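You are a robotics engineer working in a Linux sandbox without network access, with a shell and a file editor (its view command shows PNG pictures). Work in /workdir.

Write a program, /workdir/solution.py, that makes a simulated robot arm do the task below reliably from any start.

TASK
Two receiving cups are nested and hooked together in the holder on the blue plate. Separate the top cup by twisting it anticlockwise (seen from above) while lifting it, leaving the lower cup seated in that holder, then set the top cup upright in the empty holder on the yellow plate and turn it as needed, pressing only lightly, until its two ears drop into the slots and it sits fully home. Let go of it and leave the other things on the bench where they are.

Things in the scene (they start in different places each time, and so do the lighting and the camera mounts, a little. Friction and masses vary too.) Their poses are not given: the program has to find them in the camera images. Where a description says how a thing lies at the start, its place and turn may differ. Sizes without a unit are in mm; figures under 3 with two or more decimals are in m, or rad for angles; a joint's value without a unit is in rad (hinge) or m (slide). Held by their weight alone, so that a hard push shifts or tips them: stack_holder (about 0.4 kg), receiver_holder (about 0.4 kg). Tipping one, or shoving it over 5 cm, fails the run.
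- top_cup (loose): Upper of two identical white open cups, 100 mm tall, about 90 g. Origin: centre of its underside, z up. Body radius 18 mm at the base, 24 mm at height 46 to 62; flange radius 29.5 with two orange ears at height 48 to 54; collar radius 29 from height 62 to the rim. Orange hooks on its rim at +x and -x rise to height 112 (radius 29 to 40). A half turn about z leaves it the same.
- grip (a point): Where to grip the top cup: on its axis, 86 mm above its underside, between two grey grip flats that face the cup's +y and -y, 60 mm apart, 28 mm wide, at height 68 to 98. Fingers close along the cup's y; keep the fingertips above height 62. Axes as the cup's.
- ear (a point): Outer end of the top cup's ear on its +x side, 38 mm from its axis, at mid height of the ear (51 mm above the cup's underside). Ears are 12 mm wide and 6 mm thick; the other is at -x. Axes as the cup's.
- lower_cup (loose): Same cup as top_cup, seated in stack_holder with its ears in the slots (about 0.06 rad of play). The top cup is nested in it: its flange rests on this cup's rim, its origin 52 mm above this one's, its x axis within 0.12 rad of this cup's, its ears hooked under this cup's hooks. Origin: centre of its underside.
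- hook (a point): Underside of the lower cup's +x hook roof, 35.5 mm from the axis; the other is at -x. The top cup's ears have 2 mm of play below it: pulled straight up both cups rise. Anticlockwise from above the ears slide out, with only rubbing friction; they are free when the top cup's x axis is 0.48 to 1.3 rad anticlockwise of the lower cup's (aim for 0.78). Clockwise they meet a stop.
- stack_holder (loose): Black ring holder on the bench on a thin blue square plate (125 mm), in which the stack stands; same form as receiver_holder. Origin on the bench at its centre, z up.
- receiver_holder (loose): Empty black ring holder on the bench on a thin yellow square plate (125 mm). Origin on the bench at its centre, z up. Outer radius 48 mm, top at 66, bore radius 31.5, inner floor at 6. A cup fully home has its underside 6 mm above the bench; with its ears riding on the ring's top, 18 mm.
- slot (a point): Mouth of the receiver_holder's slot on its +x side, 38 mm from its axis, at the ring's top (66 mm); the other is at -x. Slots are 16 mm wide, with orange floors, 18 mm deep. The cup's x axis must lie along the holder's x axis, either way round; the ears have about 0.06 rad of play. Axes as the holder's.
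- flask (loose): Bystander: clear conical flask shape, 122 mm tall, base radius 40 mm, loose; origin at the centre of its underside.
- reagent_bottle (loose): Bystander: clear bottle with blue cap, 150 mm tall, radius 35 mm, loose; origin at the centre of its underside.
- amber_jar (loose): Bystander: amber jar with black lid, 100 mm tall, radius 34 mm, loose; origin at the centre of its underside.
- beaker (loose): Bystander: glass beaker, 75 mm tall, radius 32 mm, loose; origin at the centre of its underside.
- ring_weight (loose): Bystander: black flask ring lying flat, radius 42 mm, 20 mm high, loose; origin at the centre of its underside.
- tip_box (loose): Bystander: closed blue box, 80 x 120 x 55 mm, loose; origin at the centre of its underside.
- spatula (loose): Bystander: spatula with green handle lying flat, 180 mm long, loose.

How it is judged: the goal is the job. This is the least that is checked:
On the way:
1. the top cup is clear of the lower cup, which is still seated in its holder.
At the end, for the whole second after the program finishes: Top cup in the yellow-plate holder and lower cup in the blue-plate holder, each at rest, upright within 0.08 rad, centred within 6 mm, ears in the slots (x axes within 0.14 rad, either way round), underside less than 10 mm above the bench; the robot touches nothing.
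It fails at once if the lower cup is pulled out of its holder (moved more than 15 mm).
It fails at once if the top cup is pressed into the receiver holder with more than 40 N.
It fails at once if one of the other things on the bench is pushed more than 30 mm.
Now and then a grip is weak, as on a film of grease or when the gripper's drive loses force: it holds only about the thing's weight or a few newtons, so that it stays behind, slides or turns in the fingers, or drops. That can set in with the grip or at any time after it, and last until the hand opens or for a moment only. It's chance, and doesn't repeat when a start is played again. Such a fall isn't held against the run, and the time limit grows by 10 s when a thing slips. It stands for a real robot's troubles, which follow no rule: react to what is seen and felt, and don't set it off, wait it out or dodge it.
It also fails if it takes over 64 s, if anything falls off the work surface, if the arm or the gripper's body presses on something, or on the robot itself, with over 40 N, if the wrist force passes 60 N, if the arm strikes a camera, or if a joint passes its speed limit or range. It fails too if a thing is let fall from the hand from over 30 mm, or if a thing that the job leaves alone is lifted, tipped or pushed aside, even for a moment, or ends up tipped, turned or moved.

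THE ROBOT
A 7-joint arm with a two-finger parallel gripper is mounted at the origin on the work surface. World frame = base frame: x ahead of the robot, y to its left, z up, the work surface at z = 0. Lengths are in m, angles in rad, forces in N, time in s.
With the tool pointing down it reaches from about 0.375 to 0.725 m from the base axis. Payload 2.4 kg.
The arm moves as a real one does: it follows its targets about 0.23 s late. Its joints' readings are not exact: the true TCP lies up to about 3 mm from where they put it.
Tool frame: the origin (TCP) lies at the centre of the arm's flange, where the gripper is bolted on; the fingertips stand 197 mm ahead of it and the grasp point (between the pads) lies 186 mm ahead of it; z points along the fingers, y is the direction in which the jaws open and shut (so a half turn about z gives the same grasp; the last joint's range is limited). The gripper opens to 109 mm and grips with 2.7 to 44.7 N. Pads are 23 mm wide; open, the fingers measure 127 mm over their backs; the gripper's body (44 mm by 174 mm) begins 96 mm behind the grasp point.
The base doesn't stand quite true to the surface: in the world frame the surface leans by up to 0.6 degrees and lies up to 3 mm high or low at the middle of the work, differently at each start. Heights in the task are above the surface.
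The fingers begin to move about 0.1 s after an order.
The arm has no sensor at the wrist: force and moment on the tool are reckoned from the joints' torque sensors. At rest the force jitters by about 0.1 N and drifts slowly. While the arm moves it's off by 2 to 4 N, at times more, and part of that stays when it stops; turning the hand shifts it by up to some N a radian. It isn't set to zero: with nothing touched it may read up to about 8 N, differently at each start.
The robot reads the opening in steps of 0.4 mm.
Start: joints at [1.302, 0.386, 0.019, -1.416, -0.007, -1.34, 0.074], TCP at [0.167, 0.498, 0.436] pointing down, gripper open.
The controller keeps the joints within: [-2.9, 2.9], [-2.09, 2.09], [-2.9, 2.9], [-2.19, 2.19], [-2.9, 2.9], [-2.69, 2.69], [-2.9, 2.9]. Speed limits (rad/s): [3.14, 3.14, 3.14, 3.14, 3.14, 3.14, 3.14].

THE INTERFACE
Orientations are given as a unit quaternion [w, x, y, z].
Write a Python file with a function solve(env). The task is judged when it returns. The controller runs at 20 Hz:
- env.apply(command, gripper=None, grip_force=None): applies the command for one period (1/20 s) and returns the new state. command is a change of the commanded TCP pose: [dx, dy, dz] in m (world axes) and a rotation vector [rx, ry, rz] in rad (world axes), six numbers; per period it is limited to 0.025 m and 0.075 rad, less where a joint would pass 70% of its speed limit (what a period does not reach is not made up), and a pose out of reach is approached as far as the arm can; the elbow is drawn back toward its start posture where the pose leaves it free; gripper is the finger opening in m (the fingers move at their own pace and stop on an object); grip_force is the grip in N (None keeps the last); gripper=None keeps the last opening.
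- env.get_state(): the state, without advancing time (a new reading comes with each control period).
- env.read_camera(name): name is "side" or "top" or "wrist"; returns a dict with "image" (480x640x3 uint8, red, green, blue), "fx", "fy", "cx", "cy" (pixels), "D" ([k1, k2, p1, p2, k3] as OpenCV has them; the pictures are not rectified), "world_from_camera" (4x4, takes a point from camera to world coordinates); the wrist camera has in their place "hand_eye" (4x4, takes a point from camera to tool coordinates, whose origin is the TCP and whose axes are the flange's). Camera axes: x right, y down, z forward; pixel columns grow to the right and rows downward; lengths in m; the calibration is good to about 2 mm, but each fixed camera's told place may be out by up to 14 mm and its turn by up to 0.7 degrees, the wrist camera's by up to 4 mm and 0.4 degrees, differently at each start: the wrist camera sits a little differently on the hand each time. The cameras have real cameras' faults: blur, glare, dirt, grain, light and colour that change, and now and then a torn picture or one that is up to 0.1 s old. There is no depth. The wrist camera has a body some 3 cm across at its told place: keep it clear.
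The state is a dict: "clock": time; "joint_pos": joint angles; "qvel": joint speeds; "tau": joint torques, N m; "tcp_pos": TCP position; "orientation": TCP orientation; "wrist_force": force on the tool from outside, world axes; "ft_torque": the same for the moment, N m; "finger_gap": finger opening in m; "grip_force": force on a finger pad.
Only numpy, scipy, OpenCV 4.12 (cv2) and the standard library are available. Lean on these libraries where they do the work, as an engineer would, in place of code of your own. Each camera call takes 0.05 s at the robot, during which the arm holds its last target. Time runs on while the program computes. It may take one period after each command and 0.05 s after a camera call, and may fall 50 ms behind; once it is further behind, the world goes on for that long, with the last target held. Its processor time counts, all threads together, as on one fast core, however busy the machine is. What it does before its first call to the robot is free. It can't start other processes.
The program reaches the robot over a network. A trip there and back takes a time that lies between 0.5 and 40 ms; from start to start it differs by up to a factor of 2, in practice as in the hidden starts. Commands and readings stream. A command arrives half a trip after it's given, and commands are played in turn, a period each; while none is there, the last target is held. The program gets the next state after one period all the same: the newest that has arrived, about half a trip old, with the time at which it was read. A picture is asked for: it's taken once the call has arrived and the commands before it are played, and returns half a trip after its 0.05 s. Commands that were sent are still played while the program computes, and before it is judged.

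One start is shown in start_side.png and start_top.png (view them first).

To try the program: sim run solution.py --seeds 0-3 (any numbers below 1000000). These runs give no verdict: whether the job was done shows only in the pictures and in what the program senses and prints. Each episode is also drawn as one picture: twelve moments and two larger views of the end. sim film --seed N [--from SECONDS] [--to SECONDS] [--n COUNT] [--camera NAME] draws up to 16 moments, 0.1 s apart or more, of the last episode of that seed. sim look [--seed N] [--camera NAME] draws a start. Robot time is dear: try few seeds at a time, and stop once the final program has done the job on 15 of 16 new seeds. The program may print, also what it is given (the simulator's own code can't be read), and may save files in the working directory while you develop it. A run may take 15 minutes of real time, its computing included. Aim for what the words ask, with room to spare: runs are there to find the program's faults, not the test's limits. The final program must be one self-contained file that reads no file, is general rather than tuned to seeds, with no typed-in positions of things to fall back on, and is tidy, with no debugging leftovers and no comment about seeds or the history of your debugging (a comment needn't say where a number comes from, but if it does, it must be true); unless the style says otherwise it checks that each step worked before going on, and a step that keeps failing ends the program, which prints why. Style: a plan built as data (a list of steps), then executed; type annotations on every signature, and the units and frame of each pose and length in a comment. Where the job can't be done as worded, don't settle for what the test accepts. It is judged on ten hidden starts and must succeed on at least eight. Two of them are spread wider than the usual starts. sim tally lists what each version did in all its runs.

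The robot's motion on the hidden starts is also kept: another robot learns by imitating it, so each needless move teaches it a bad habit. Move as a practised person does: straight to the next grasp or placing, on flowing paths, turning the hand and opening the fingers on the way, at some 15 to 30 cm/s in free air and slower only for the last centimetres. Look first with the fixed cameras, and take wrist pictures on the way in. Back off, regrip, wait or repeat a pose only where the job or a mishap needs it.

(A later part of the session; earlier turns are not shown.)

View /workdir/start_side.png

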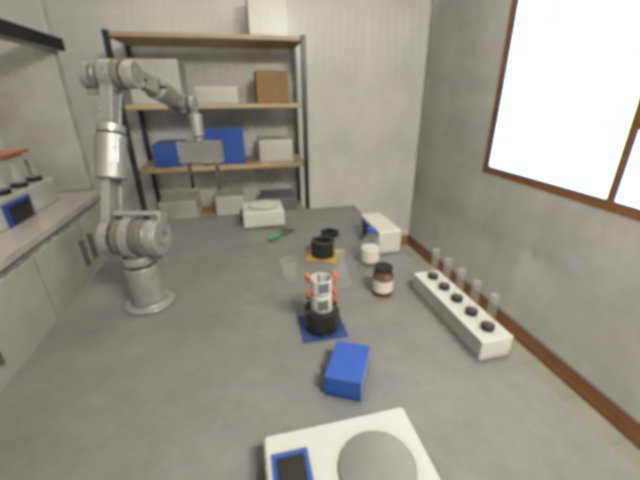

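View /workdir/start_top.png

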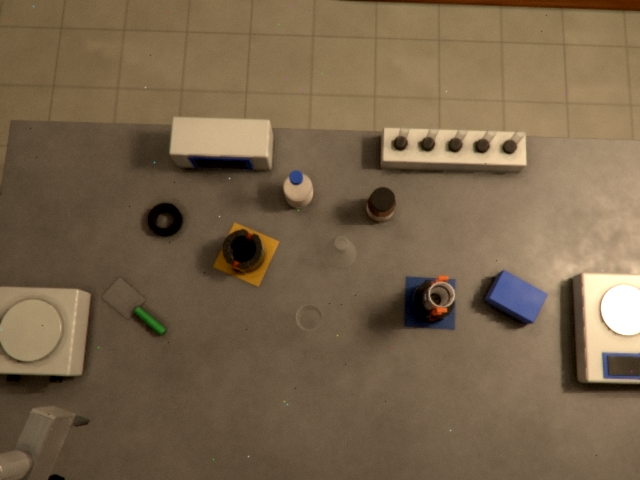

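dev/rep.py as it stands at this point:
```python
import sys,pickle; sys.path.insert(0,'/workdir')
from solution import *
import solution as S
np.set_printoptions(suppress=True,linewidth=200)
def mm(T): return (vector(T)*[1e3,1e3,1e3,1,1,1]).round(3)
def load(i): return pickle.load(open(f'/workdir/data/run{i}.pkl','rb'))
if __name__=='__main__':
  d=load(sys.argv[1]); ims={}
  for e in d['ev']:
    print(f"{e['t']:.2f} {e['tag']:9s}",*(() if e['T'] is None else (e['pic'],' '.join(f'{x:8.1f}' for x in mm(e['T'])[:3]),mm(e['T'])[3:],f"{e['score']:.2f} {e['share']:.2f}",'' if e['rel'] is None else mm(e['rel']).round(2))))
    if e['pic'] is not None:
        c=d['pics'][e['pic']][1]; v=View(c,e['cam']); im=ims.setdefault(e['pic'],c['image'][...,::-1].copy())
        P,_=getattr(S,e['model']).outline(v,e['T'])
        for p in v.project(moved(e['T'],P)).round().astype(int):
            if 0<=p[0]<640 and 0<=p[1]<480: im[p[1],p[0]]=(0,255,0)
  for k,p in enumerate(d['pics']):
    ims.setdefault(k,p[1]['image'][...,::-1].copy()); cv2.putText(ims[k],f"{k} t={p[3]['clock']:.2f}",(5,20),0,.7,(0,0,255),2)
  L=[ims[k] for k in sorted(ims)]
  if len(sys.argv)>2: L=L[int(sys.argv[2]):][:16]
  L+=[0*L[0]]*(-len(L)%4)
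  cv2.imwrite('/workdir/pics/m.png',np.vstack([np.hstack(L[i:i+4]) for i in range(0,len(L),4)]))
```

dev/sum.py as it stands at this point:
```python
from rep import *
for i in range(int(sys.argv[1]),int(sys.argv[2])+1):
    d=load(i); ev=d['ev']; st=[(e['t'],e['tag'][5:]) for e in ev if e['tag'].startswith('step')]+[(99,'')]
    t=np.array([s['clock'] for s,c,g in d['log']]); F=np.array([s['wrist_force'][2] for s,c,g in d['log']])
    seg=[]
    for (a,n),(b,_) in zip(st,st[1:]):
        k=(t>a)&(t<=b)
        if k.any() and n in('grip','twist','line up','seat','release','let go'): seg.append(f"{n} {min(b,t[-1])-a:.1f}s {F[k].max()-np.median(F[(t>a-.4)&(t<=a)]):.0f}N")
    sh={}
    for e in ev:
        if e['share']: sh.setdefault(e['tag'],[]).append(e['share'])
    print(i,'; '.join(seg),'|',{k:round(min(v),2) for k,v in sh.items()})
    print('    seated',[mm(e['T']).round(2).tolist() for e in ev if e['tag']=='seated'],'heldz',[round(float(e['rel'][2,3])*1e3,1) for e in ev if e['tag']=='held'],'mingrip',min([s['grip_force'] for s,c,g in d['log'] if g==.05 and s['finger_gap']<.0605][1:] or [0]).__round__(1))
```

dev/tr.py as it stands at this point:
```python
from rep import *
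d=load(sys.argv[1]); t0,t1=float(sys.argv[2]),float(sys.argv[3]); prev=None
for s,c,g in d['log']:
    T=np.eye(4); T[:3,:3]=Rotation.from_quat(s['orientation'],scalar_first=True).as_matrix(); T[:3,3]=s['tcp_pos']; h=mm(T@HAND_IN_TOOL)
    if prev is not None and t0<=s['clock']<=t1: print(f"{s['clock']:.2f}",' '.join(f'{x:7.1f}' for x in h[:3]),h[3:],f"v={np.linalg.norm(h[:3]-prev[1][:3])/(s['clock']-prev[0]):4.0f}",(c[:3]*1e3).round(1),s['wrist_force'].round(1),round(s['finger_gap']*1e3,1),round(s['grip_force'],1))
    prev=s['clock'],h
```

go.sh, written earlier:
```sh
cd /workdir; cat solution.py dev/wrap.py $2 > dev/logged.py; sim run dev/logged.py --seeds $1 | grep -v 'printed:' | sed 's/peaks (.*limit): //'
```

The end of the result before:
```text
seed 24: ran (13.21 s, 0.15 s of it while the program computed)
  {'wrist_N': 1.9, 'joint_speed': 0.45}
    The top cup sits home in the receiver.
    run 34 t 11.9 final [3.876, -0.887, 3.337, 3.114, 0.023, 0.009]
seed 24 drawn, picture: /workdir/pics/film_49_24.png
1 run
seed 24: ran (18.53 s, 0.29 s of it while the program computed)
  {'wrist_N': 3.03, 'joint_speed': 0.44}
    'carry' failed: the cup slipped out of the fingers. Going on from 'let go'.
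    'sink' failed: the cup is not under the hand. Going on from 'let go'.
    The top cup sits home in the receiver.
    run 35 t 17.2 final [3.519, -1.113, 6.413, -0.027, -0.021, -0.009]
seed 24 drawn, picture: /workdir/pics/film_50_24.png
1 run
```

```bash
cd /workdir && python3 dev/rep.py 34 | cut -c1-150; python3 dev/rep.py 35 5| cut -c1-150 | tail -42
```

View /workdir/pics/film_50_24.png

```text
0.00 step survey
0.00 top       0    572.5    -99.7     -0.0 [ 0.014 -0.     0.   ] 0.00 0.86 
0.00 top       0    434.0    295.4     -0.0 [ 0.998  0.    -0.   ] 0.00 0.91 
0.00 pads      1      3.6     -3.8      0.4 [-0.  0.  0.] 0.00 0.90 
0.33 step reach
3.43 holder    2    586.7   -118.2      2.5 [-0.    -0.004 -0.003] 0.00 0.64 
3.73 step sink
3.90 holder    3    587.2   -118.4     -1.3 [ 0.007 -0.002  0.007] 0.00 0.91 
3.90 standing  3    583.8   -120.5     54.4 [-0.025 -0.002  0.007] 0.00 0.66 [   6.53  -16.68 -180.85   -0.04   -0.      0.01]
4.57 holder    4    586.1   -118.3     -1.8 [ 0.008 -0.005  0.01 ] 0.00 0.83 
4.57 standing  4    584.3   -119.0     56.8 [-0.013 -0.005  0.014] 0.00 0.72 [  -0.82    1.66 -117.69    0.01   -0.      0.02]
4.72 step grip
5.12 step twist
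6.23 held      5    582.2   -119.8     59.3 [ 0.646 -0.     0.021] 0.00 0.50 [ -0.47   2.23 -84.63  -0.01   0.     0.02]
6.23 held      5    576.4   -125.1     55.8 [0.648 0.058 0.01 ] 0.00 0.40 [ -8.28   1.57 -88.16  -0.     0.06   0.01]
6.23 holder    5    585.6   -118.4     -0.4 [ 0.014 -0.007  0.005] 0.00 0.86 
6.23 step lift
6.80 held      6    581.7   -118.5     73.9 [ 0.789 -0.014  0.028] 0.00 0.59 [  1.03   2.62 -84.73   0.    -0.02   0.03]
6.80 step carry
8.90 step line up
9.06 held      7    451.6    270.2    167.3 [-0.546 -0.019  0.035] 0.00 0.65 [  2.02   2.74 -82.96   0.    -0.02   0.03]
9.11 holder    7    449.4    278.9      5.6 [-0.578 -0.004  0.014] 0.00 0.75 
9.88 held      8    450.4    277.7     60.6 [-0.581 -0.016  0.029] 0.00 0.68 [  1.65   2.56 -83.09   0.    -0.01   0.03]
9.93 holder    8    449.7    278.6      7.7 [-0.582 -0.002  0.021] 0.00 0.67 
9.93 step seat
10.88 held      9    449.6    277.6     14.8 [-0.579 -0.018  0.026] 0.00 0.66 [  2.09   2.4  -82.92   0.    -0.02   0.03]
10.93 holder    9    448.5    277.2     -2.5 [-0.585 -0.012  0.014] 0.00 0.62 
10.93 seated    None      0.8      1.1      8.1 [ 0.006 -0.006  0.011] 0.00 0.00 
10.93 step release
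11.90 holder    10    448.4    277.4     -2.3 [-0.581 -0.011  0.012] 0.00 0.77 
11.90 on        10    451.1    274.6      9.1 [ 2.533  0.034 -0.003] 0.00 0.59 [   4.97    0.7  -138.49    3.12    0.03   -0.01]
11.90 on        10    451.5    276.7      8.1 [-0.571 -0.03   0.008] 0.00 0.49 [   4.09    2.71 -139.5     0.01   -0.03    0.01]
11.90 on        10    449.4    273.5      8.6 [-0.554 -0.026  0.004] 0.00 0.49 [   4.13   -1.09 -138.94    0.03   -0.02    0.01]
11.90 on        10    440.5    272.4      5.5 [ 2.437 -0.018  0.049] 0.00 0.39 [  -2.69   -6.93 -142.13    3.02   -0.02    0.04]
11.90 found     None    451.1    274.6      9.1 [ 2.533  0.034 -0.003] 0.00 0.00 
11.90 final     None      3.9     -0.9      3.3 [3.114 0.023 0.009] 0.00 0.00 
8.72 holder    10    585.7   -117.8     -1.0 [ 0.008 -0.002  0.001] 0.00 0.82 
8.72 standing  10    581.9   -109.1     71.6 [ 1.041 -0.002  0.   ] 0.00 0.35 [   4.79    6.73 -181.52    0.27   -0.      0.  ]
8.88 holder    11    585.7   -117.8     -1.0 [ 0.007 -0.002 -0.   ] 0.00 0.83 
8.88 standing  11    581.8   -109.1     70.0 [ 1.052 -0.001  0.   ] 0.00 0.38 [   4.93    6.93 -183.09    0.28   -0.      0.  ]
8.88 step let go
9.32 step find the cup
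9.49 holder    12    585.8   -117.8     -0.9 [ 0.009 -0.003  0.   ] 0.00 0.79 
9.49 standing  12    583.6   -115.1     62.6 [ 0.888 -0.003 -0.   ] 0.00 0.46 [   1.43    1.06 -190.53    0.11   -0.      0.  ]
9.49 standing  12    589.5   -124.7     66.7 [ 0.55  -0.005 -0.   ] 0.00 0.42 [  -1.15   -9.96 -186.46   -0.23   -0.      0.  ]
9.49 standing  12    582.1   -109.1     69.1 [ 1.054 -0.002 -0.002] 0.00 0.30 [   4.53    6.34 -184.06    0.28   -0.      0.  ]
9.49 standing  12    592.3   -125.1     52.9 [ 0.436 -0.003 -0.001] 0.00 0.31 [   0.59  -12.14 -200.3    -0.34   -0.      0.  ]
9.49 found     None    583.6   -115.1     62.6 [ 0.888 -0.003 -0.   ] 0.00 0.00 
9.49 step reach
9.49 step sink
9.66 holder    13    585.7   -117.8     -0.8 [ 0.008 -0.003  0.002] 0.00 0.82 
9.66 standing  13    587.1   -118.0     63.3 [ 0.754 -0.002  0.002] 0.00 0.56 [   1.87   -3.55 -189.9    -0.02   -0.      0.  ]
10.32 holder    14    585.7   -118.1     -2.1 [ 0.007 -0.003  0.002] 0.00 0.86 
10.32 standing  14    586.3   -117.1     62.5 [ 0.781 -0.002  0.004] 0.00 0.60 [  -1.28    3.68 -149.85    0.02    0.      0.01]
10.47 step grip
10.97 step twist
11.29 held      15    586.0   -117.4     58.3 [ 0.772 -0.03   0.008] 0.00 0.67 [ -0.21   1.01 -91.22  -0.01  -0.03   0.01]
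11.29 holder    15    585.6   -118.4     -0.6 [ 0.007 -0.008  0.004] 0.00 0.88 
11.29 step lift
11.85 held      16    581.4   -117.8     67.9 [ 0.771 -0.006  0.021] 0.00 0.70 [ -3.18   1.76 -93.22  -0.01  -0.01   0.02]
11.85 step carry
13.95 step line up
14.12 held      17    450.6    271.3    163.1 [-0.545 -0.024  0.018] 0.00 0.68 [ -1.47   1.47 -92.5   -0.01  -0.02   0.02]
14.17 holder    17    449.3    279.1      5.4 [-0.577 -0.002  0.015] 0.00 0.79 
14.93 held      18    450.0    278.2     62.2 [-0.576 -0.024  0.018] 0.00 0.78 [ -1.41   1.81 -91.93  -0.01  -0.02   0.02]
14.97 holder    18    448.3    277.4     -3.0 [-0.579 -0.011  0.011] 0.00 0.68 
15.18 step seat
16.14 held      19    448.8    276.8     12.8 [-0.577 -0.028  0.02 ] 0.00 0.74 [ -0.85   1.92 -92.1   -0.01  -0.03   0.02]
16.19 holder    19    448.3    277.1     -2.6 [-0.581 -0.014  0.013] 0.00 0.66 
16.19 seated    None      0.7      0.1      9.3 [ 0.005 -0.015  0.007] 0.00 0.00 
16.19 step release
17.16 holder    20    448.3    277.5     -2.6 [-0.58  -0.012  0.013] 0.00 0.84 
17.16 on        20    451.9    276.5      9.7 [-0.583 -0.031  0.017] 0.00 0.52 [   1.94    3.69 -137.62   -0.01   -0.03    0.02]
17.16 on        20    454.5    278.4     10.5 [ 2.524  0.038 -0.052] 0.00 0.49 [   3.13    6.71 -136.82    3.1     0.04   -0.06]
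17.16 on        20    450.5    274.6      8.9 [-0.607 -0.033  0.005] 0.00 0.57 [   1.83    1.3  -138.46   -0.04   -0.03    0.01]
17.16 on        20    443.8    275.0      6.4 [ 2.421 -0.011  0.005] 0.00 0.38 [  -4.01   -1.97 -140.92    2.99   -0.01    0.  ]
17.16 found     None    450.5    274.6      8.9 [-0.607 -0.033  0.005] 0.00 0.00 
17.16 final     None      3.5     -1.1      6.4 [-0.027 -0.021 -0.009] 0.00 0.00
```

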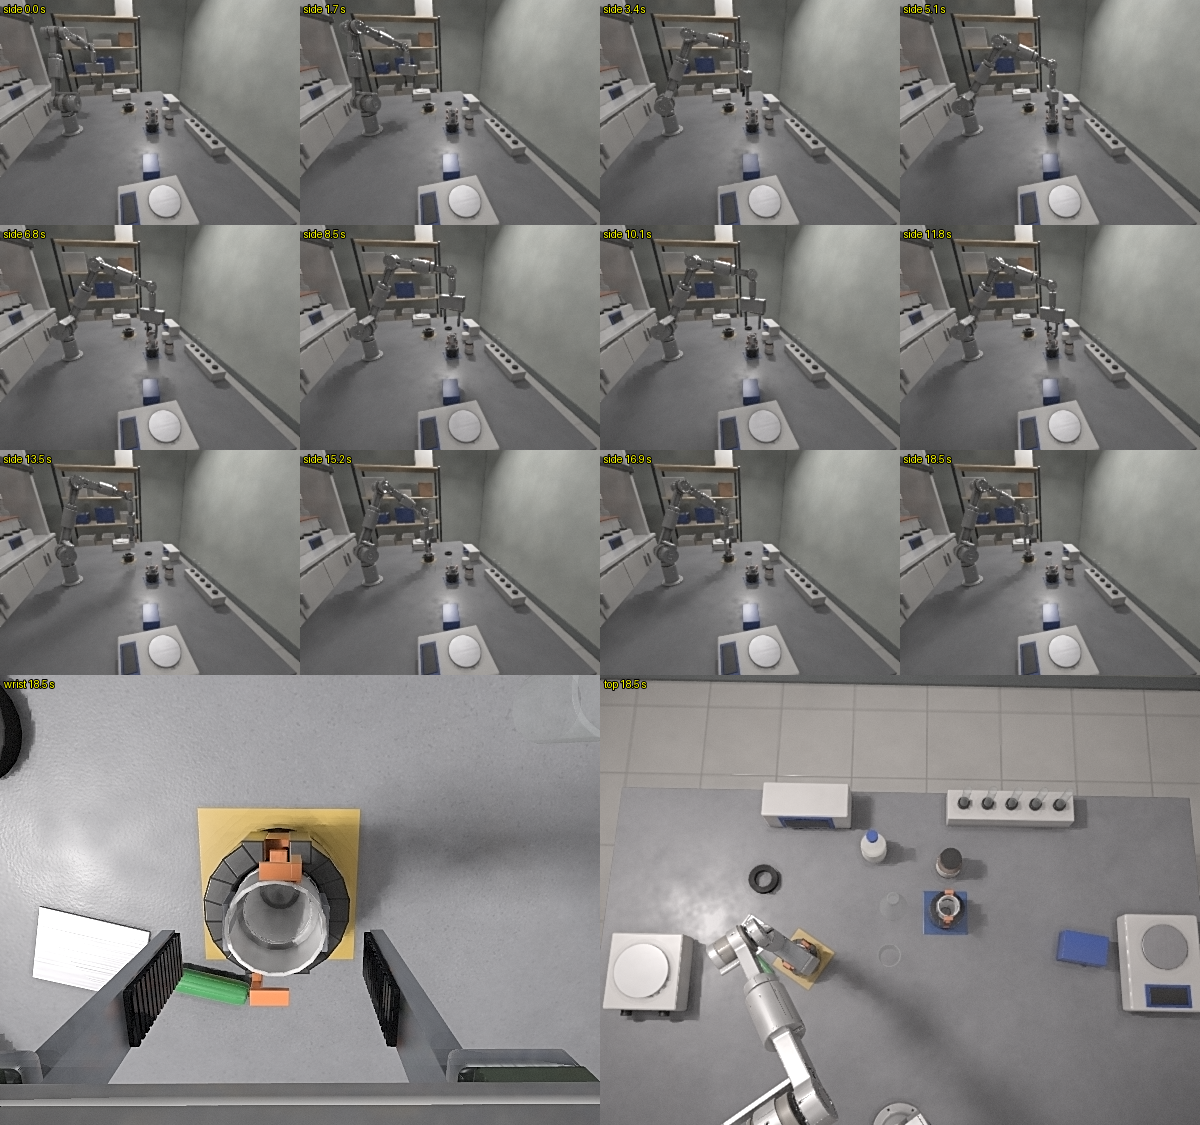

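```bash
cd /workdir && cat dev/inj_base.py > dev/inj.py; echo "_HOOK=_mk('line up',0.6,.12)" >> dev/inj.py; bash dev/go.sh 27 dev/inj.py
cat > dev/inj.py <<'E'
_aim=Job.aim
def _bad(j,h):
    n=sum(x['tag']=='seated' for x in _L)
    return _aim(j,h)@pose(yaw=.16 if n==0 else 0)
Job.aim=_bad
E
bash dev/go.sh 28 dev/inj.py; python3 dev/sum.py 36 37
```

```text
seed 27: ran (24.52 s, 0.28 s of it while the program computed)
  {'wrist_N': 10.22, 'joint_speed': 0.35}
    'line up' failed: the cup slipped out of the fingers. Going on from 'let go'.
    'line up' failed: the cup is not in the hand. Going on from 'let go'.
    'seat' failed: the ears did not drop into the slots. Going on from 'line up'.
    The top cup sits home in the receiver.
    run 36 t 23.1 final [-2.621, 0.07, 2.657, -3.14, -0.015, -0.004]
seed 27 drawn, picture: /workdir/pics/film_51_27.png
1 run
seed 28: ran (24.31 s, 0.46 s of it while the program computed)
  {'wrist_N': 15.83, 'joint_speed': 0.35}
    'seat' failed: the ears did not drop into the slots. Going on from 'line up'.
    'seat' failed: the ears did not drop into the slots. Going on from 'let go'.
    'grip' failed: the fingers stopped 64 mm apart. Going on from 'let go'.
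    'grip' failed: the fingers stopped 64 mm apart. Going on from 'let go'.
    Giving up at 'grip': the fingers stopped 64 mm apart.
    run 37 t 23.0 final [1.99, -7.129, 0.767, 3.093, 0.107, 0.141]
seed 28 drawn, picture: /workdir/pics/film_52_28.png
1 run
36 grip 0.4s 5N; twist 1.0s 6N; line up 1.0s 3N; let go 0.8s -0N; grip 0.5s 1N; line up 0.8s 4N; let go 1.2s 2N; grip 0.5s -0N; line up 1.6s 1N; seat 1.0s 14N; line up 2.2s -2N; seat 1.0s 2N; release 1.0s 2N | {'top': 0.87, 'pads': 0.91, 'holder': 0.73, 'standing': 0.59, 'held': 0.35, 'on': 0.23}
    seated [[15.82, 2.39, 19.96, -0.03, -0.16, 0.01], [-1.64, -0.83, 7.32, 0.0, 0.0, -0.01]] heldz [-83.6, -83.4, -84.8, -85.6, -92.0, -86.6, -92.1, -85.8, -91.9, -89.6, -91.7, -89.5, -91.6, -86.8, -91.3, -87.0, -91.0, -94.2, -77.4, -92.3, -84.3, -84.9, -84.4, -86.9, -90.1, -90.7] mingrip 0.0
37 grip 0.4s 3N; twist 1.1s 3N; line up 1.5s 3N; seat 0.8s 17N; line up 1.4s -1N; seat 0.8s 20N; let go 1.2s 2N; grip 0.5s 1N; let go 1.2s 2N; grip 0.5s 0N; let go 1.2s -0N; grip 0.5s 1N | {'top': 0.87, 'pads': 0.93, 'holder': 0.75, 'standing': 0.51, 'held': 0.28, 'on': 0.19}
    seated [[0.47, 2.53, 17.72, 0.17, -0.01, 0.02], [0.43, -1.45, 15.08, 0.0, -0.01, 0.01]] heldz [-85.7, -87.1, -85.7, -85.5, -83.7, -83.3, -83.8, -83.6, -83.6, -84.7, -84.8, -82.4, -86.1, -86.6, -87.4, -88.1] mingrip 8.0
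```

```bash
cd /workdir && python3 dev/rep.py 37 7| cut -c1-150 | sed -n 18,90p; python3 dev/tr.py 37 9 14.5
```

View /workdir/pics/m.png

```text
5.77 step carry
7.77 step line up
7.92 held      7    523.6   -135.2    167.6 [ 0.787 -0.011  0.012] 0.00 0.66 [  1.04   1.59 -85.7   -0.01  -0.01   0.02]
7.97 holder    7    519.5   -141.8      3.9 [ 0.627 -0.009 -0.007] 0.00 0.85 
8.74 held      8    519.7   -140.2     61.6 [ 0.792 -0.007  0.013] 0.00 0.63 [  0.89   1.82 -85.48  -0.01  -0.01   0.02]
8.79 holder    8    518.6   -142.9     -2.1 [ 0.631 -0.005 -0.006] 0.00 0.76 
9.24 step seat
10.01 held      9    517.3   -140.9     20.7 [ 0.796 -0.009  0.018] 0.00 0.55 [  0.66   2.93 -83.72  -0.01  -0.01   0.03]
10.01 held      9    517.7   -140.5     21.1 [ 0.797 -0.013  0.018] 0.00 0.55 [  1.26   2.95 -83.31  -0.01  -0.02   0.03]
10.06 holder    9    518.5   -143.3      3.0 [ 0.629 -0.003 -0.004] 0.00 0.75 
10.06 seated    None      0.5      2.5     17.7 [ 0.168 -0.007  0.022] 0.00 0.00 
10.06 step line up
10.22 held      10    517.7   -140.4     19.6 [ 0.794 -0.023  0.017] 0.00 0.55 [  1.21   3.04 -83.75  -0.01  -0.02   0.03]
10.22 held      10    519.3   -141.6     19.7 [ 0.793 -0.025  0.   ] 0.00 0.52 [  1.44   1.09 -83.64  -0.01  -0.03   0.01]
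10.28 holder    10    518.6   -143.2      3.0 [ 0.628 -0.004 -0.004] 0.00 0.75 
11.44 held      11    520.0   -142.2     29.4 [ 0.637 -0.034  0.01 ] 0.00 0.58 [  2.14   3.02 -83.62  -0.01  -0.03   0.03]
11.49 holder    11    518.7   -143.2      3.0 [ 0.629 -0.005 -0.005] 0.00 0.77 
11.49 step seat
12.26 held      12    519.7   -144.2     18.0 [ 0.629 -0.013  0.004] 0.00 0.58 [ -0.39   2.73 -84.72  -0.01  -0.02   0.02]
12.26 held      12    521.2   -146.2     18.0 [ 0.628 -0.014 -0.02 ] 0.00 0.63 [ -0.4    0.2  -84.81  -0.01  -0.02  -0.  ]
12.31 holder    12    518.6   -143.3      2.9 [ 0.628 -0.005 -0.005] 0.00 0.75 
12.31 seated    None      0.4     -1.4     15.1 [ 0.001 -0.008  0.008] 0.00 0.00 
12.31 step let go
12.47 held      13    523.1   -145.4     19.8 [ 0.63  -0.021 -0.024] 0.00 0.62 [  1.72  -0.37 -82.36  -0.01  -0.03  -0.  ]
13.47 step find the cup
13.63 holder    14    518.6   -143.3      2.6 [ 0.629 -0.006 -0.005] 0.00 0.86 
13.63 on        14    510.5   -144.3      2.8 [-2.576  0.018  0.054] 0.00 0.30 [ -6.93   6.98 -97.98   3.07   0.02   0.04]
13.63 on        14    519.6   -141.1      8.9 [ 0.591 -0.077 -0.08 ] 0.00 0.30 [  2.18   4.08 -91.9   -0.05  -0.08  -0.06]
13.63 on        14    519.8   -138.9     25.1 [ 0.741 -0.05   0.003] 0.00 0.19 [  3.56   5.48 -75.67   0.1   -0.06   0.02]
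13.63 on        14    541.5   -156.2     16.1 [ 1.502 -0.006 -0.018] 0.00 0.20 [ 10.78 -21.24 -85.04   0.86  -0.02  -0.01]
13.63 found    
13.85 holder    15    518.6   -143.3      2.7 [ 0.628 -0.005 -0.005] 0.00 0.86 
13.85 on        15    521.4   -146.3      9.4 [-2.574  0.068  0.104] 0.00 0.40 [  1.11  -1.26 -92.03   3.07   0.07   0.09]
13.85 on        15    518.8   -143.4     11.7 [ 0.601 -0.088 -0.086] 0.00 0.40 [  0.77   2.57 -89.72  -0.04  -0.09  -0.07]
13.85 on        15    514.6   -148.4      7.4 [-2.524  0.046  0.122] 0.00 0.40 [ -5.64   1.09 -94.06   3.12   0.05   0.11]
13.85 on        15    535.2   -155.6     17.5 [ 1.2   -0.033 -0.059] 0.00 0.19 [  6.69 -17.09 -84.21   0.56  -0.05  -0.05]
13.85 found    
15.43 holder    16    519.7   -142.4      3.6 [ 0.63  -0.01  -0.006] 0.00 0.97 
15.43 on        16    519.5   -137.7      2.7 [-2.586  0.117  0.037] 0.00 0.60 [   6.78    8.52 -249.03    3.06    0.12    0.02]
15.43 on        16    516.8   -138.2      0.5 [ 0.554 -0.098 -0.028] 0.00 0.57 [   4.32    9.74 -251.26   -0.08   -0.1    -0.01]
15.43 on        16    521.3   -140.6      7.1 [-2.638  0.103  0.044] 0.00 0.53 [   6.51    5.04 -244.63    3.01    0.11    0.03]
15.43 on        16    494.0   -140.5     -9.9 [0.691 0.057 0.025] 0.00 0.53 [ -15.31   21.52 -261.59    0.06    0.05    0.04]
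15.43 found     None    519.5   -137.7      2.7 [-2.586  0.117  0.037] 0.00 0.00 
15.43 final     None      5.3     -1.9     -0.2 [3.073 0.135 0.083] 0.00 0.00 
15.43 step reach
15.43 step sink
15.65 standing  17    524.6   -140.3      4.5 [ 0.576 -0.142 -0.092] 0.00 0.66 [   9.3     3.47 -247.85   -0.06   -0.15   -0.08]
16.61 standing  18    524.0   -140.5     11.7 [ 0.581 -0.138 -0.094] 0.00 0.52 [  10.62   -5.31 -143.09    0.     -0.13   -0.09]
16.76 step grip
17.26 step let go
17.43 held      19    520.5   -133.4     10.4 [ 0.57  -0.144 -0.017] 0.00 0.40 [ 13.21   0.31 -86.13  -0.01  -0.14  -0.01]
17.43 held      19    519.6   -131.9     10.0 [ 0.564 -0.146 -0.021] 0.00 0.38 [ 13.33   2.02 -86.55  -0.02  -0.14  -0.02]
18.43 step find the cup
18.59 holder    20    518.6   -143.3      2.8 [ 0.628 -0.005 -0.005] 0.00 0.76 
18.59 on        20    520.7   -148.2      7.8 [-2.577  0.065  0.123] 0.00 0.47 [  5.03 -13.94 -88.33   3.12   0.06   0.12]
18.59 on        20    516.9   -149.6      5.0 [-2.548  0.037  0.129] 0.00 0.39 [  1.18 -13.02 -91.04  -3.13   0.04   0.13]
18.59 on        20    517.8   -142.3      7.4 [ 0.605 -0.073 -0.075] 0.00 0.30 [  5.86  -7.44 -88.67   0.02  -0.07  -0.07]
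18.59 on        20    514.1   -147.8     20.7 [ 0.763 -0.004 -0.024] 0.00 0.21 [ -0.23  -9.98 -75.41   0.18  -0.    -0.02]
18.59 found     None    520.7   -148.2      7.8 [-2.577  0.065  0.123] 0.00 0.00 
18.59 final     None      0.4     -5.6      5.1 [3.079 0.074 0.12 ] 0.00 0.00 
18.59 step reach
18.59 step sink
18.81 standing  21    517.5   -149.4      2.3 [ 0.576 -0.079 -0.127] 0.00 0.51 [  1.58 -13.2  -93.78  -0.01  -0.08  -0.12]
19.48 standing  22    517.2   -149.7      1.7 [ 0.575 -0.078 -0.129] 0.00 0.52 [  5.27 -10.99 -92.26  -0.    -0.08  -0.12]
19.62 step grip
20.12 step let go
20.29 held      23    508.8   -143.7     -1.1 [ 0.508 -0.056 -0.008] 0.00 0.28 [  3.81  -1.28 -87.36  -0.07  -0.06  -0.  ]
20.29 held      23    506.2   -141.0     -1.9 [ 0.542 -0.05  -0.012] 0.00 0.46 [  3.03   2.44 -88.15  -0.03  -0.05  -0.01]
21.29 step find the cup
21.46 holder    24    518.3   -143.1      3.0 [ 0.627 -0.006 -0.005] 0.00 0.75 
21.46 on        24    510.9   -151.9      0.4 [-2.564  0.004  0.113] 0.00 0.47 [  0.17 -11.39 -85.96   3.14   0.     0.11]
21.46 on        24    501.7   -149.1      1.7 [ 0.582  0.034 -0.043] 0.00 0.32 [ -6.07  -3.99 -84.7    0.     0.03  -0.04]
21.46 on        24    517.3   -146.6     21.6 [ 0.775 -0.022 -0.035] 0.00 0.21 [  8.35 -10.46 -64.8    0.2   -0.02  -0.03]
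9.04   519.2  -142.2   117.2 [ 0.797 -0.    -0.01 ] v=  18 [-0. -0. -0.] [-2.7  0.6  2.6] 60.1 13.9
9.09   519.2  -142.3   116.6 [ 0.798 -0.    -0.011] v=  12 [0. 0. 0.] [-2.3  0.8  3.1] 60.1 13.9
9.14   519.1  -142.3   116.2 [ 0.798 -0.    -0.011] v=   8 [0. 0. 0.] [-2.4  1.2  3.1] 60.1 13.9
9.19   519.0  -142.3   115.9 [ 0.799 -0.    -0.011] v=   6 [0. 0. 0.] [-2.4  0.3  3.1] 60.1 13.9
9.24   518.9  -142.3   115.7 [ 0.8   -0.    -0.011] v=   4 [0. 0. 0.] [-2.4  0.1  2.9] 60.1 13.9
9.29   518.9  -142.3   115.6 [ 0.8   -0.    -0.011] v=   3 [ 0.  0. -0.] [-3.  -0.   2.8] 60.1 8.0
9.34   518.9  -142.3   115.5 [ 0.8   -0.    -0.011] v=   2 [ 0.   0.  -0.3] [-3.2  0.2  2.9] 60.1 8.0
9.39   518.8  -142.4   115.4 [ 0.801 -0.    -0.011] v=   2 [ 0.   0.  -0.7] [-3.   0.1  2.8] 60.1 8.0
9.44   518.8  -142.4   115.3 [ 0.801 -0.    -0.011] v=   3 [ 0.   0.  -1.3] [-3.   0.1  3. ] 60.1 8.0
9.49   518.8  -142.5   115.0 [ 0.801 -0.    -0.011] v=   5 [ 0.   0.  -1.8] [-2.8  0.7  3.2] 60.1 8.0
9.54   518.8  -142.6   114.6 [ 0.8   -0.    -0.011] v=  10 [ 0.   0.  -2.4] [-2.1  0.6  2.7] 60.1 8.0
9.59   518.8  -142.7   113.8 [ 0.8   -0.    -0.011] v=  16 [ 0.   0.  -2.7] [-1.6  0.6  2.8] 60.1 8.0
9.64   518.7  -142.8   112.6 [ 0.8   -0.    -0.011] v=  24 [ 0.   0.  -2.8] [-1.8  1.6  2.6] 60.1 8.0
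9.69   518.7  -142.9   110.9 [ 0.8   -0.    -0.011] v=  32 [ 0.   0.  -2.7] [-2.5  1.7  2.3] 60.1 8.0
9.74   518.6  -143.0   109.0 [ 0.8   -0.    -0.011] v=  39 [ 0.   0.  -2.4] [-3.2  0.7  3.4] 60.1 8.0
9.79   518.6  -143.1   106.8 [ 0.8   -0.    -0.011] v=  44 [ 0.   0.  -1.8] [-2.7  1.   2.8] 60.1 8.0
9.84   518.4  -143.1   105.7 [ 0.8    0.001 -0.01 ] v=  21 [ 0.   0.  -1.3] [-5.2  2.5 18.3] 60.1 8.0
9.89   518.4  -142.7   104.8 [ 0.804  0.002 -0.011] v=  20 [0.  0.  9.9] [-5.8  2.  19.7] 60.1 8.0
10.01   518.5  -142.7   103.3 [ 0.803  0.001 -0.011] v=  13 [0. 0. 0.] [-5.7  2.4 17.8] 60.1 8.0
10.06   518.5  -142.7   103.3 [ 0.802  0.001 -0.011] v=   0 [0. 0. 0.] [-4.5  2.6 16.7] 60.1 8.0
10.11   518.5  -142.7   103.3 [ 0.802  0.001 -0.011] v=   1 [0. 0. 0.] [-3.5  2.2 15.2] 59.8 14.0
10.22   518.5  -142.7   103.4 [ 0.802  0.001 -0.011] v=   1 [0. 0. 0.] [-2.6  1.7 11.7] 59.8 14.0
10.28   518.5  -142.7   103.4 [ 0.802  0.001 -0.011] v=   0 [0. 0. 0.] [-2.5  1.6 11.4] 59.8 14.0
10.32   518.5  -142.7   103.4 [ 0.802  0.001 -0.011] v=   0 [0. 0. 0.] [-2.8  1.5 10.9] 59.8 14.0
10.38   518.5  -142.7   103.4 [ 0.802  0.001 -0.011] v=   0 [0.  0.  0.3] [-2.7  1.5 10.7] 59.8 14.0
10.43   518.5  -142.7   103.4 [ 0.802  0.001 -0.011] v=   0 [0.  0.  0.6] [-2.7  1.6 10.5] 59.8 14.0
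10.47   518.5  -142.7   103.5 [ 0.802  0.001 -0.011] v=   0 [0. 0. 1.] [-2.7  1.4 10.1] 59.8 14.0
10.53   518.5  -142.7   103.5 [ 0.802  0.001 -0.01 ] v=   1 [0.  0.  1.3] [-2.7  1.6  9.6] 59.8 14.0
10.57   518.5  -142.7   103.5 [ 0.802  0.001 -0.01 ] v=   1 [0.  0.  1.3] [-2.4  1.2  7.5] 59.8 14.0
10.62   518.0  -142.7   103.6 [ 0.801  0.002 -0.009] v=  10 [0. 0. 1.] [-2.7  0.4  3.7] 59.8 14.0
10.68   516.6  -142.7   103.9 [ 0.801  0.004 -0.006] v=  28 [0.  0.  0.6] [-1.9 -0.2  2.6] 59.8 14.0
10.72   515.7  -142.8   105.0 [ 0.8    0.006 -0.004] v=  29 [ 0.  -0.   0.3] [-3.1  0.6  1.4] 59.8 14.0
10.78   516.2  -143.1   106.3 [ 0.8    0.005 -0.005] v=  30 [ 0.1 -0.   0.1] [-2.3 -0.2  1.6] 59.8 14.0
10.82   517.2  -143.4   107.6 [ 0.798  0.003 -0.008] v=  33 [0.2 0.  0. ] [-3.7  0.5  1.6] 59.8 14.0
10.88   518.2  -143.6   108.6 [ 0.79   0.001 -0.01 ] v=  29 [0.2 0.  0. ] [-1.5  0.9  2.7] 59.8 14.0
10.93   518.6  -144.1   109.5 [ 0.773  0.    -0.012] v=  21 [0.1 0.  0.1] [-2.2  1.6  1.9] 59.8 14.0
10.97   518.6  -144.6   110.1 [ 0.749 -0.    -0.013] v=  17 [0.  0.  0.1] [-2.1  0.9  2.1] 59.8 14.0
11.03   518.7  -145.2   110.8 [ 0.721 -0.    -0.014] v=  19 [0.  0.  0.1] [-2.7  0.2  0.3] 59.8 14.0
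11.07   518.8  -145.5   111.5 [ 0.694 -0.001 -0.015] v=  15 [0.  0.  0.1] [-1.8  2.3  1.2] 59.8 14.0
11.12   519.0  -145.6   112.0 [ 0.676 -0.002 -0.016] v=  10 [0.  0.  0.1] [-2.5  0.7  1.5] 59.8 14.0
11.18   519.1  -145.6   112.4 [ 0.662 -0.002 -0.017] v=   8 [0.  0.  0.1] [-2.4  0.3  1.5] 59.8 14.0
11.22   519.2  -145.4   112.7 [ 0.653 -0.002 -0.017] v=   6 [0.  0.  0.1] [-3.1  0.3  1.5] 59.8 14.0
11.28   519.2  -145.2   112.9 [ 0.647 -0.002 -0.017] v=   6 [0.  0.  0.1] [-3.1  0.9  1.1] 59.8 14.0
11.32   519.1  -145.0   113.0 [ 0.644 -0.002 -0.017] v=   6 [0.  0.  0.1] [-2.9  1.   0.2] 59.8 14.0
11.44   519.0  -144.3   113.0 [ 0.64  -0.001 -0.016] v=   5 [0. 0. 0.] [-2.   0.9  1.5] 59.8 14.0
11.49   519.0  -144.1   112.9 [ 0.639 -0.001 -0.015] v=   5 [0. 0. 0.] [-2.2  0.7  2.1] 59.8 14.0
11.54   518.9  -144.1   112.8 [ 0.638 -0.    -0.015] v=   2 [ 0.  0. -0.] [-2.1  1.2  1.6] 60.1 8.0
11.59   518.9  -144.2   112.7 [ 0.637 -0.    -0.015] v=   2 [ 0.3  0.1 -0.3] [-2.5  0.9  1.7] 60.1 8.0
11.64   518.9  -144.1   112.7 [ 0.637 -0.    -0.015] v=   2 [ 0.4  0.2 -0.7] [-2.4  0.9  1.9] 60.1 8.0
11.69   518.9  -144.3   112.5 [ 0.637  0.    -0.015] v=   3 [ 0.3  0.1 -1.2] [-2.8  1.2  1.2] 60.1 8.0
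11.74   518.9  -144.5   112.3 [ 0.636  0.001 -0.015] v=   7 [ 0.   0.  -1.7] [-2.9  1.   1.1] 60.1 8.0
11.79   519.0  -144.7   111.8 [ 0.636  0.003 -0.015] v=  10 [ 0.   0.  -2.2] [-2.8  1.1  2.3] 60.1 8.0
11.84   518.9  -144.7   111.1 [ 0.635  0.004 -0.015] v=  15 [ 0.   0.  -2.6] [-2.8  1.5  2. ] 60.1 8.0
11.89   519.3  -144.7   110.2 [ 0.635  0.005 -0.015] v=  19 [ 0.   0.  -2.7] [-2.7  1.5  2.8] 60.1 8.0
11.94   520.2  -144.9   109.1 [ 0.635  0.004 -0.017] v=  29 [ 0.   0.  -2.6] [-2.6  2.5  2.4] 60.1 8.0
11.99   521.2  -145.0   107.4 [ 0.636  0.003 -0.018] v=  39 [ 0.   0.  -2.2] [-3.   1.7  2.4] 60.1 8.0
12.04   521.7  -145.0   105.3 [ 0.636  0.002 -0.02 ] v=  44 [ 0.   0.  -1.7] [-2.7  0.7  3.2] 60.1 8.0
12.09   521.0  -144.8   103.2 [ 0.637  0.004 -0.018] v=  44 [ 0.   0.  -1.2] [-3.4  2.5 16.3] 60.1 8.0
12.14   521.0  -144.7   102.9 [ 0.638  0.004 -0.018] v=   5 [0.  0.  9.3] [-5.1  2.9 21.8] 60.1 8.0
12.26   521.0  -144.7   102.2 [ 0.639  0.004 -0.019] v=   7 [0. 0. 0.] [-5.9  1.7 20.2] 60.1 8.0
12.31   521.0  -144.7   102.2 [ 0.638  0.005 -0.019] v=   1 [0. 0. 0.] [-4.6  1.6 19.8] 60.1 8.0
12.36   521.0  -144.6   102.2 [ 0.638  0.005 -0.019] v=   1 [0. 0. 0.] [-3.8  0.8 18.7] 60.1 8.0
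12.47   521.0  -144.6   102.3 [ 0.638  0.006 -0.019] v=   1 [0. 0. 0.] [-3.6 -0.  15.8] 60.1 8.0
12.53   521.0  -144.6   102.3 [ 0.638  0.006 -0.019] v=   0 [ 0.  0. -0.] [-3.8 -0.4 15.3] 60.1 8.0
12.57   521.0  -144.6   102.3 [ 0.638  0.006 -0.019] v=   0 [ 0.   0.  -0.1] [-3.9 -0.4 14.8] 60.1 8.0
12.62   521.0  -144.6   102.3 [ 0.638  0.006 -0.019] v=   0 [ 0.   0.  -0.2] [-4.  -0.5 14.6] 60.1 8.0
12.68   521.0  -144.6   102.3 [ 0.638  0.006 -0.019] v=   0 [ 0.   0.  -0.2] [-3.8 -0.6 14.5] 60.1 8.0
12.72   521.0  -144.6   102.3 [ 0.638  0.006 -0.019] v=   0 [ 0.   0.  -0.1] [-3.9 -0.5 14.7] 60.1 8.0
12.78   521.0  -144.6   102.3 [ 0.638  0.006 -0.019] v=   0 [ 0.  0. -0.] [-3.8 -0.7 14.9] 60.1 8.0
12.82   521.0  -144.6   102.3 [ 0.638  0.006 -0.019] v=   0 [ 0.  0. -0.] [-3.9 -0.7 15.2] 60.1 8.0
12.88   521.0  -144.6   102.3 [ 0.638  0.006 -0.019] v=   0 [0. 0. 0.] [-3.8 -0.8 15. ] 60.1 8.0
12.93   521.0  -144.6   102.3 [ 0.638  0.006 -0.019] v=   0 [0. 0. 0.] [-3.8 -0.6 15.4] 60.1 8.0
12.97   521.0  -144.6   102.3 [ 0.638  0.006 -0.019] v=   0 [0. 0. 0.] [-3.8 -0.7 15.2] 60.1 8.0
13.03   521.0  -144.6   102.3 [ 0.638  0.006 -0.018] v=   0 [0. 0. 0.] [-3.7 -0.6 15.1] 60.1 8.0
13.07   521.0  -144.6   102.3 [ 0.638  0.007 -0.018] v=   0 [0. 0. 0.] [-4.  -0.6 15.2] 60.1 8.0
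13.12   521.0  -144.6   102.3 [ 0.638  0.007 -0.018] v=   0 [0. 0. 0.] [-3.9 -0.8 15.1] 60.1 8.0
13.18   521.1  -144.2   101.6 [ 0.638  0.006 -0.018] v=  16 [0. 0. 0.] [-3.8  0.2  4.8] 61.7 0.0
13.22   520.1  -143.9   101.6 [ 0.638  0.008 -0.016] v=  21 [0. 0. 0.] [-2.6 -0.4  5.8] 67.1 0.0
13.28   519.3  -143.3   101.2 [ 0.638  0.009 -0.013] v=  21 [0. 0. 0.] [-1.9 -0.1  3.4] 73.7 0.0
13.32   519.5  -143.5   101.1 [ 0.638  0.008 -0.014] v=   7 [0. 0. 0.] [-1.5 -0.   3.5] 80.7 0.0
13.38   519.9  -143.7   101.1 [ 0.637  0.007 -0.015] v=   9 [0. 0. 0.] [-1.8  0.4  4.8] 88.1 0.0
13.43   520.2  -143.9   101.0 [ 0.637  0.006 -0.016] v=   8 [0. 0. 0.] [-2.2 -0.3  4.9] 95.1 0.0
13.47   520.0  -144.0   100.9 [ 0.637  0.006 -0.015] v=   4 [0. 0. 0.] [-2.2  0.1  4.7] 98.2 0.0
13.53   519.9  -144.2   100.8 [ 0.636  0.006 -0.015] v=   4 [0. 0. 0.] [-1.7  0.2  4.6] 99.3 0.0
13.63   519.6  -144.4   101.1 [ 0.636  0.007 -0.015] v=   4 [0. 0. 0.] [-1.9  0.2  4.5] 100.1 0.0
13.73   519.4  -144.5   101.4 [ 0.636  0.007 -0.015] v=   4 [0. 0. 0.] [-2.1  0.4  4.2] 100.1 0.0
13.85   519.3  -144.5   101.7 [ 0.636  0.007 -0.015] v=   2 [0. 0. 0.] [-1.8  0.3  4.4] 100.1 0.0
13.97   519.3  -144.5   101.8 [ 0.636  0.007 -0.015] v=   1 [0.  0.  0.1] [-2.   0.7  4.1] 100.1 0.0
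14.03   519.3  -144.5   101.9 [ 0.636  0.007 -0.015] v=   1 [0.  0.  4.4] [-2.   0.8  4.1] 100.1 0.0
14.07   519.2  -144.5   102.0 [ 0.636  0.007 -0.015] v=   3 [0.  0.  4.7] [-2.   0.2  3.6] 100.1 0.0
14.12   518.6  -144.3   102.5 [ 0.636  0.008 -0.014] v=  16 [0.  0.  6.7] [-0.8  1.8  3.4] 100.1 0.0
14.18   517.5  -144.1   103.8 [ 0.636  0.009 -0.012] v=  35 [0.  0.  8.8] [-1.1  1.8  1.4] 100.1 0.0
14.22   516.4  -143.9   106.7 [ 0.636  0.011 -0.01 ] v=  62 [-0.  -0.1 10.7] [-1.6  0.5  0.7] 100.1 0.0
14.28   516.6  -143.9   111.3 [ 0.636  0.011 -0.01 ] v=  93 [-0.  -0.  12.2] [-1.9 -0.2  1.8] 100.1 0.0
14.32   517.5  -144.1   117.7 [ 0.636  0.01  -0.011] v= 129 [-0.  -0.  13.1] [-1.   1.1  2.4] 100.1 0.0
14.38   518.6  -144.3   125.6 [ 0.636  0.008 -0.014] v= 159 [-0.  -0.  13.5] [-3.1  0.4  2.6] 100.1 0.0
14.43   519.0  -144.4   134.8 [ 0.636  0.007 -0.014] v= 185 [-0.  -0.  13.5] [-3.7  1.6  1.9] 100.1 0.0
14.47   519.1  -144.5   145.3 [ 0.636  0.007 -0.014] v= 209 [-0.  -0.  13.2] [-1.3  0.2  1. ] 100.1 0.0
```

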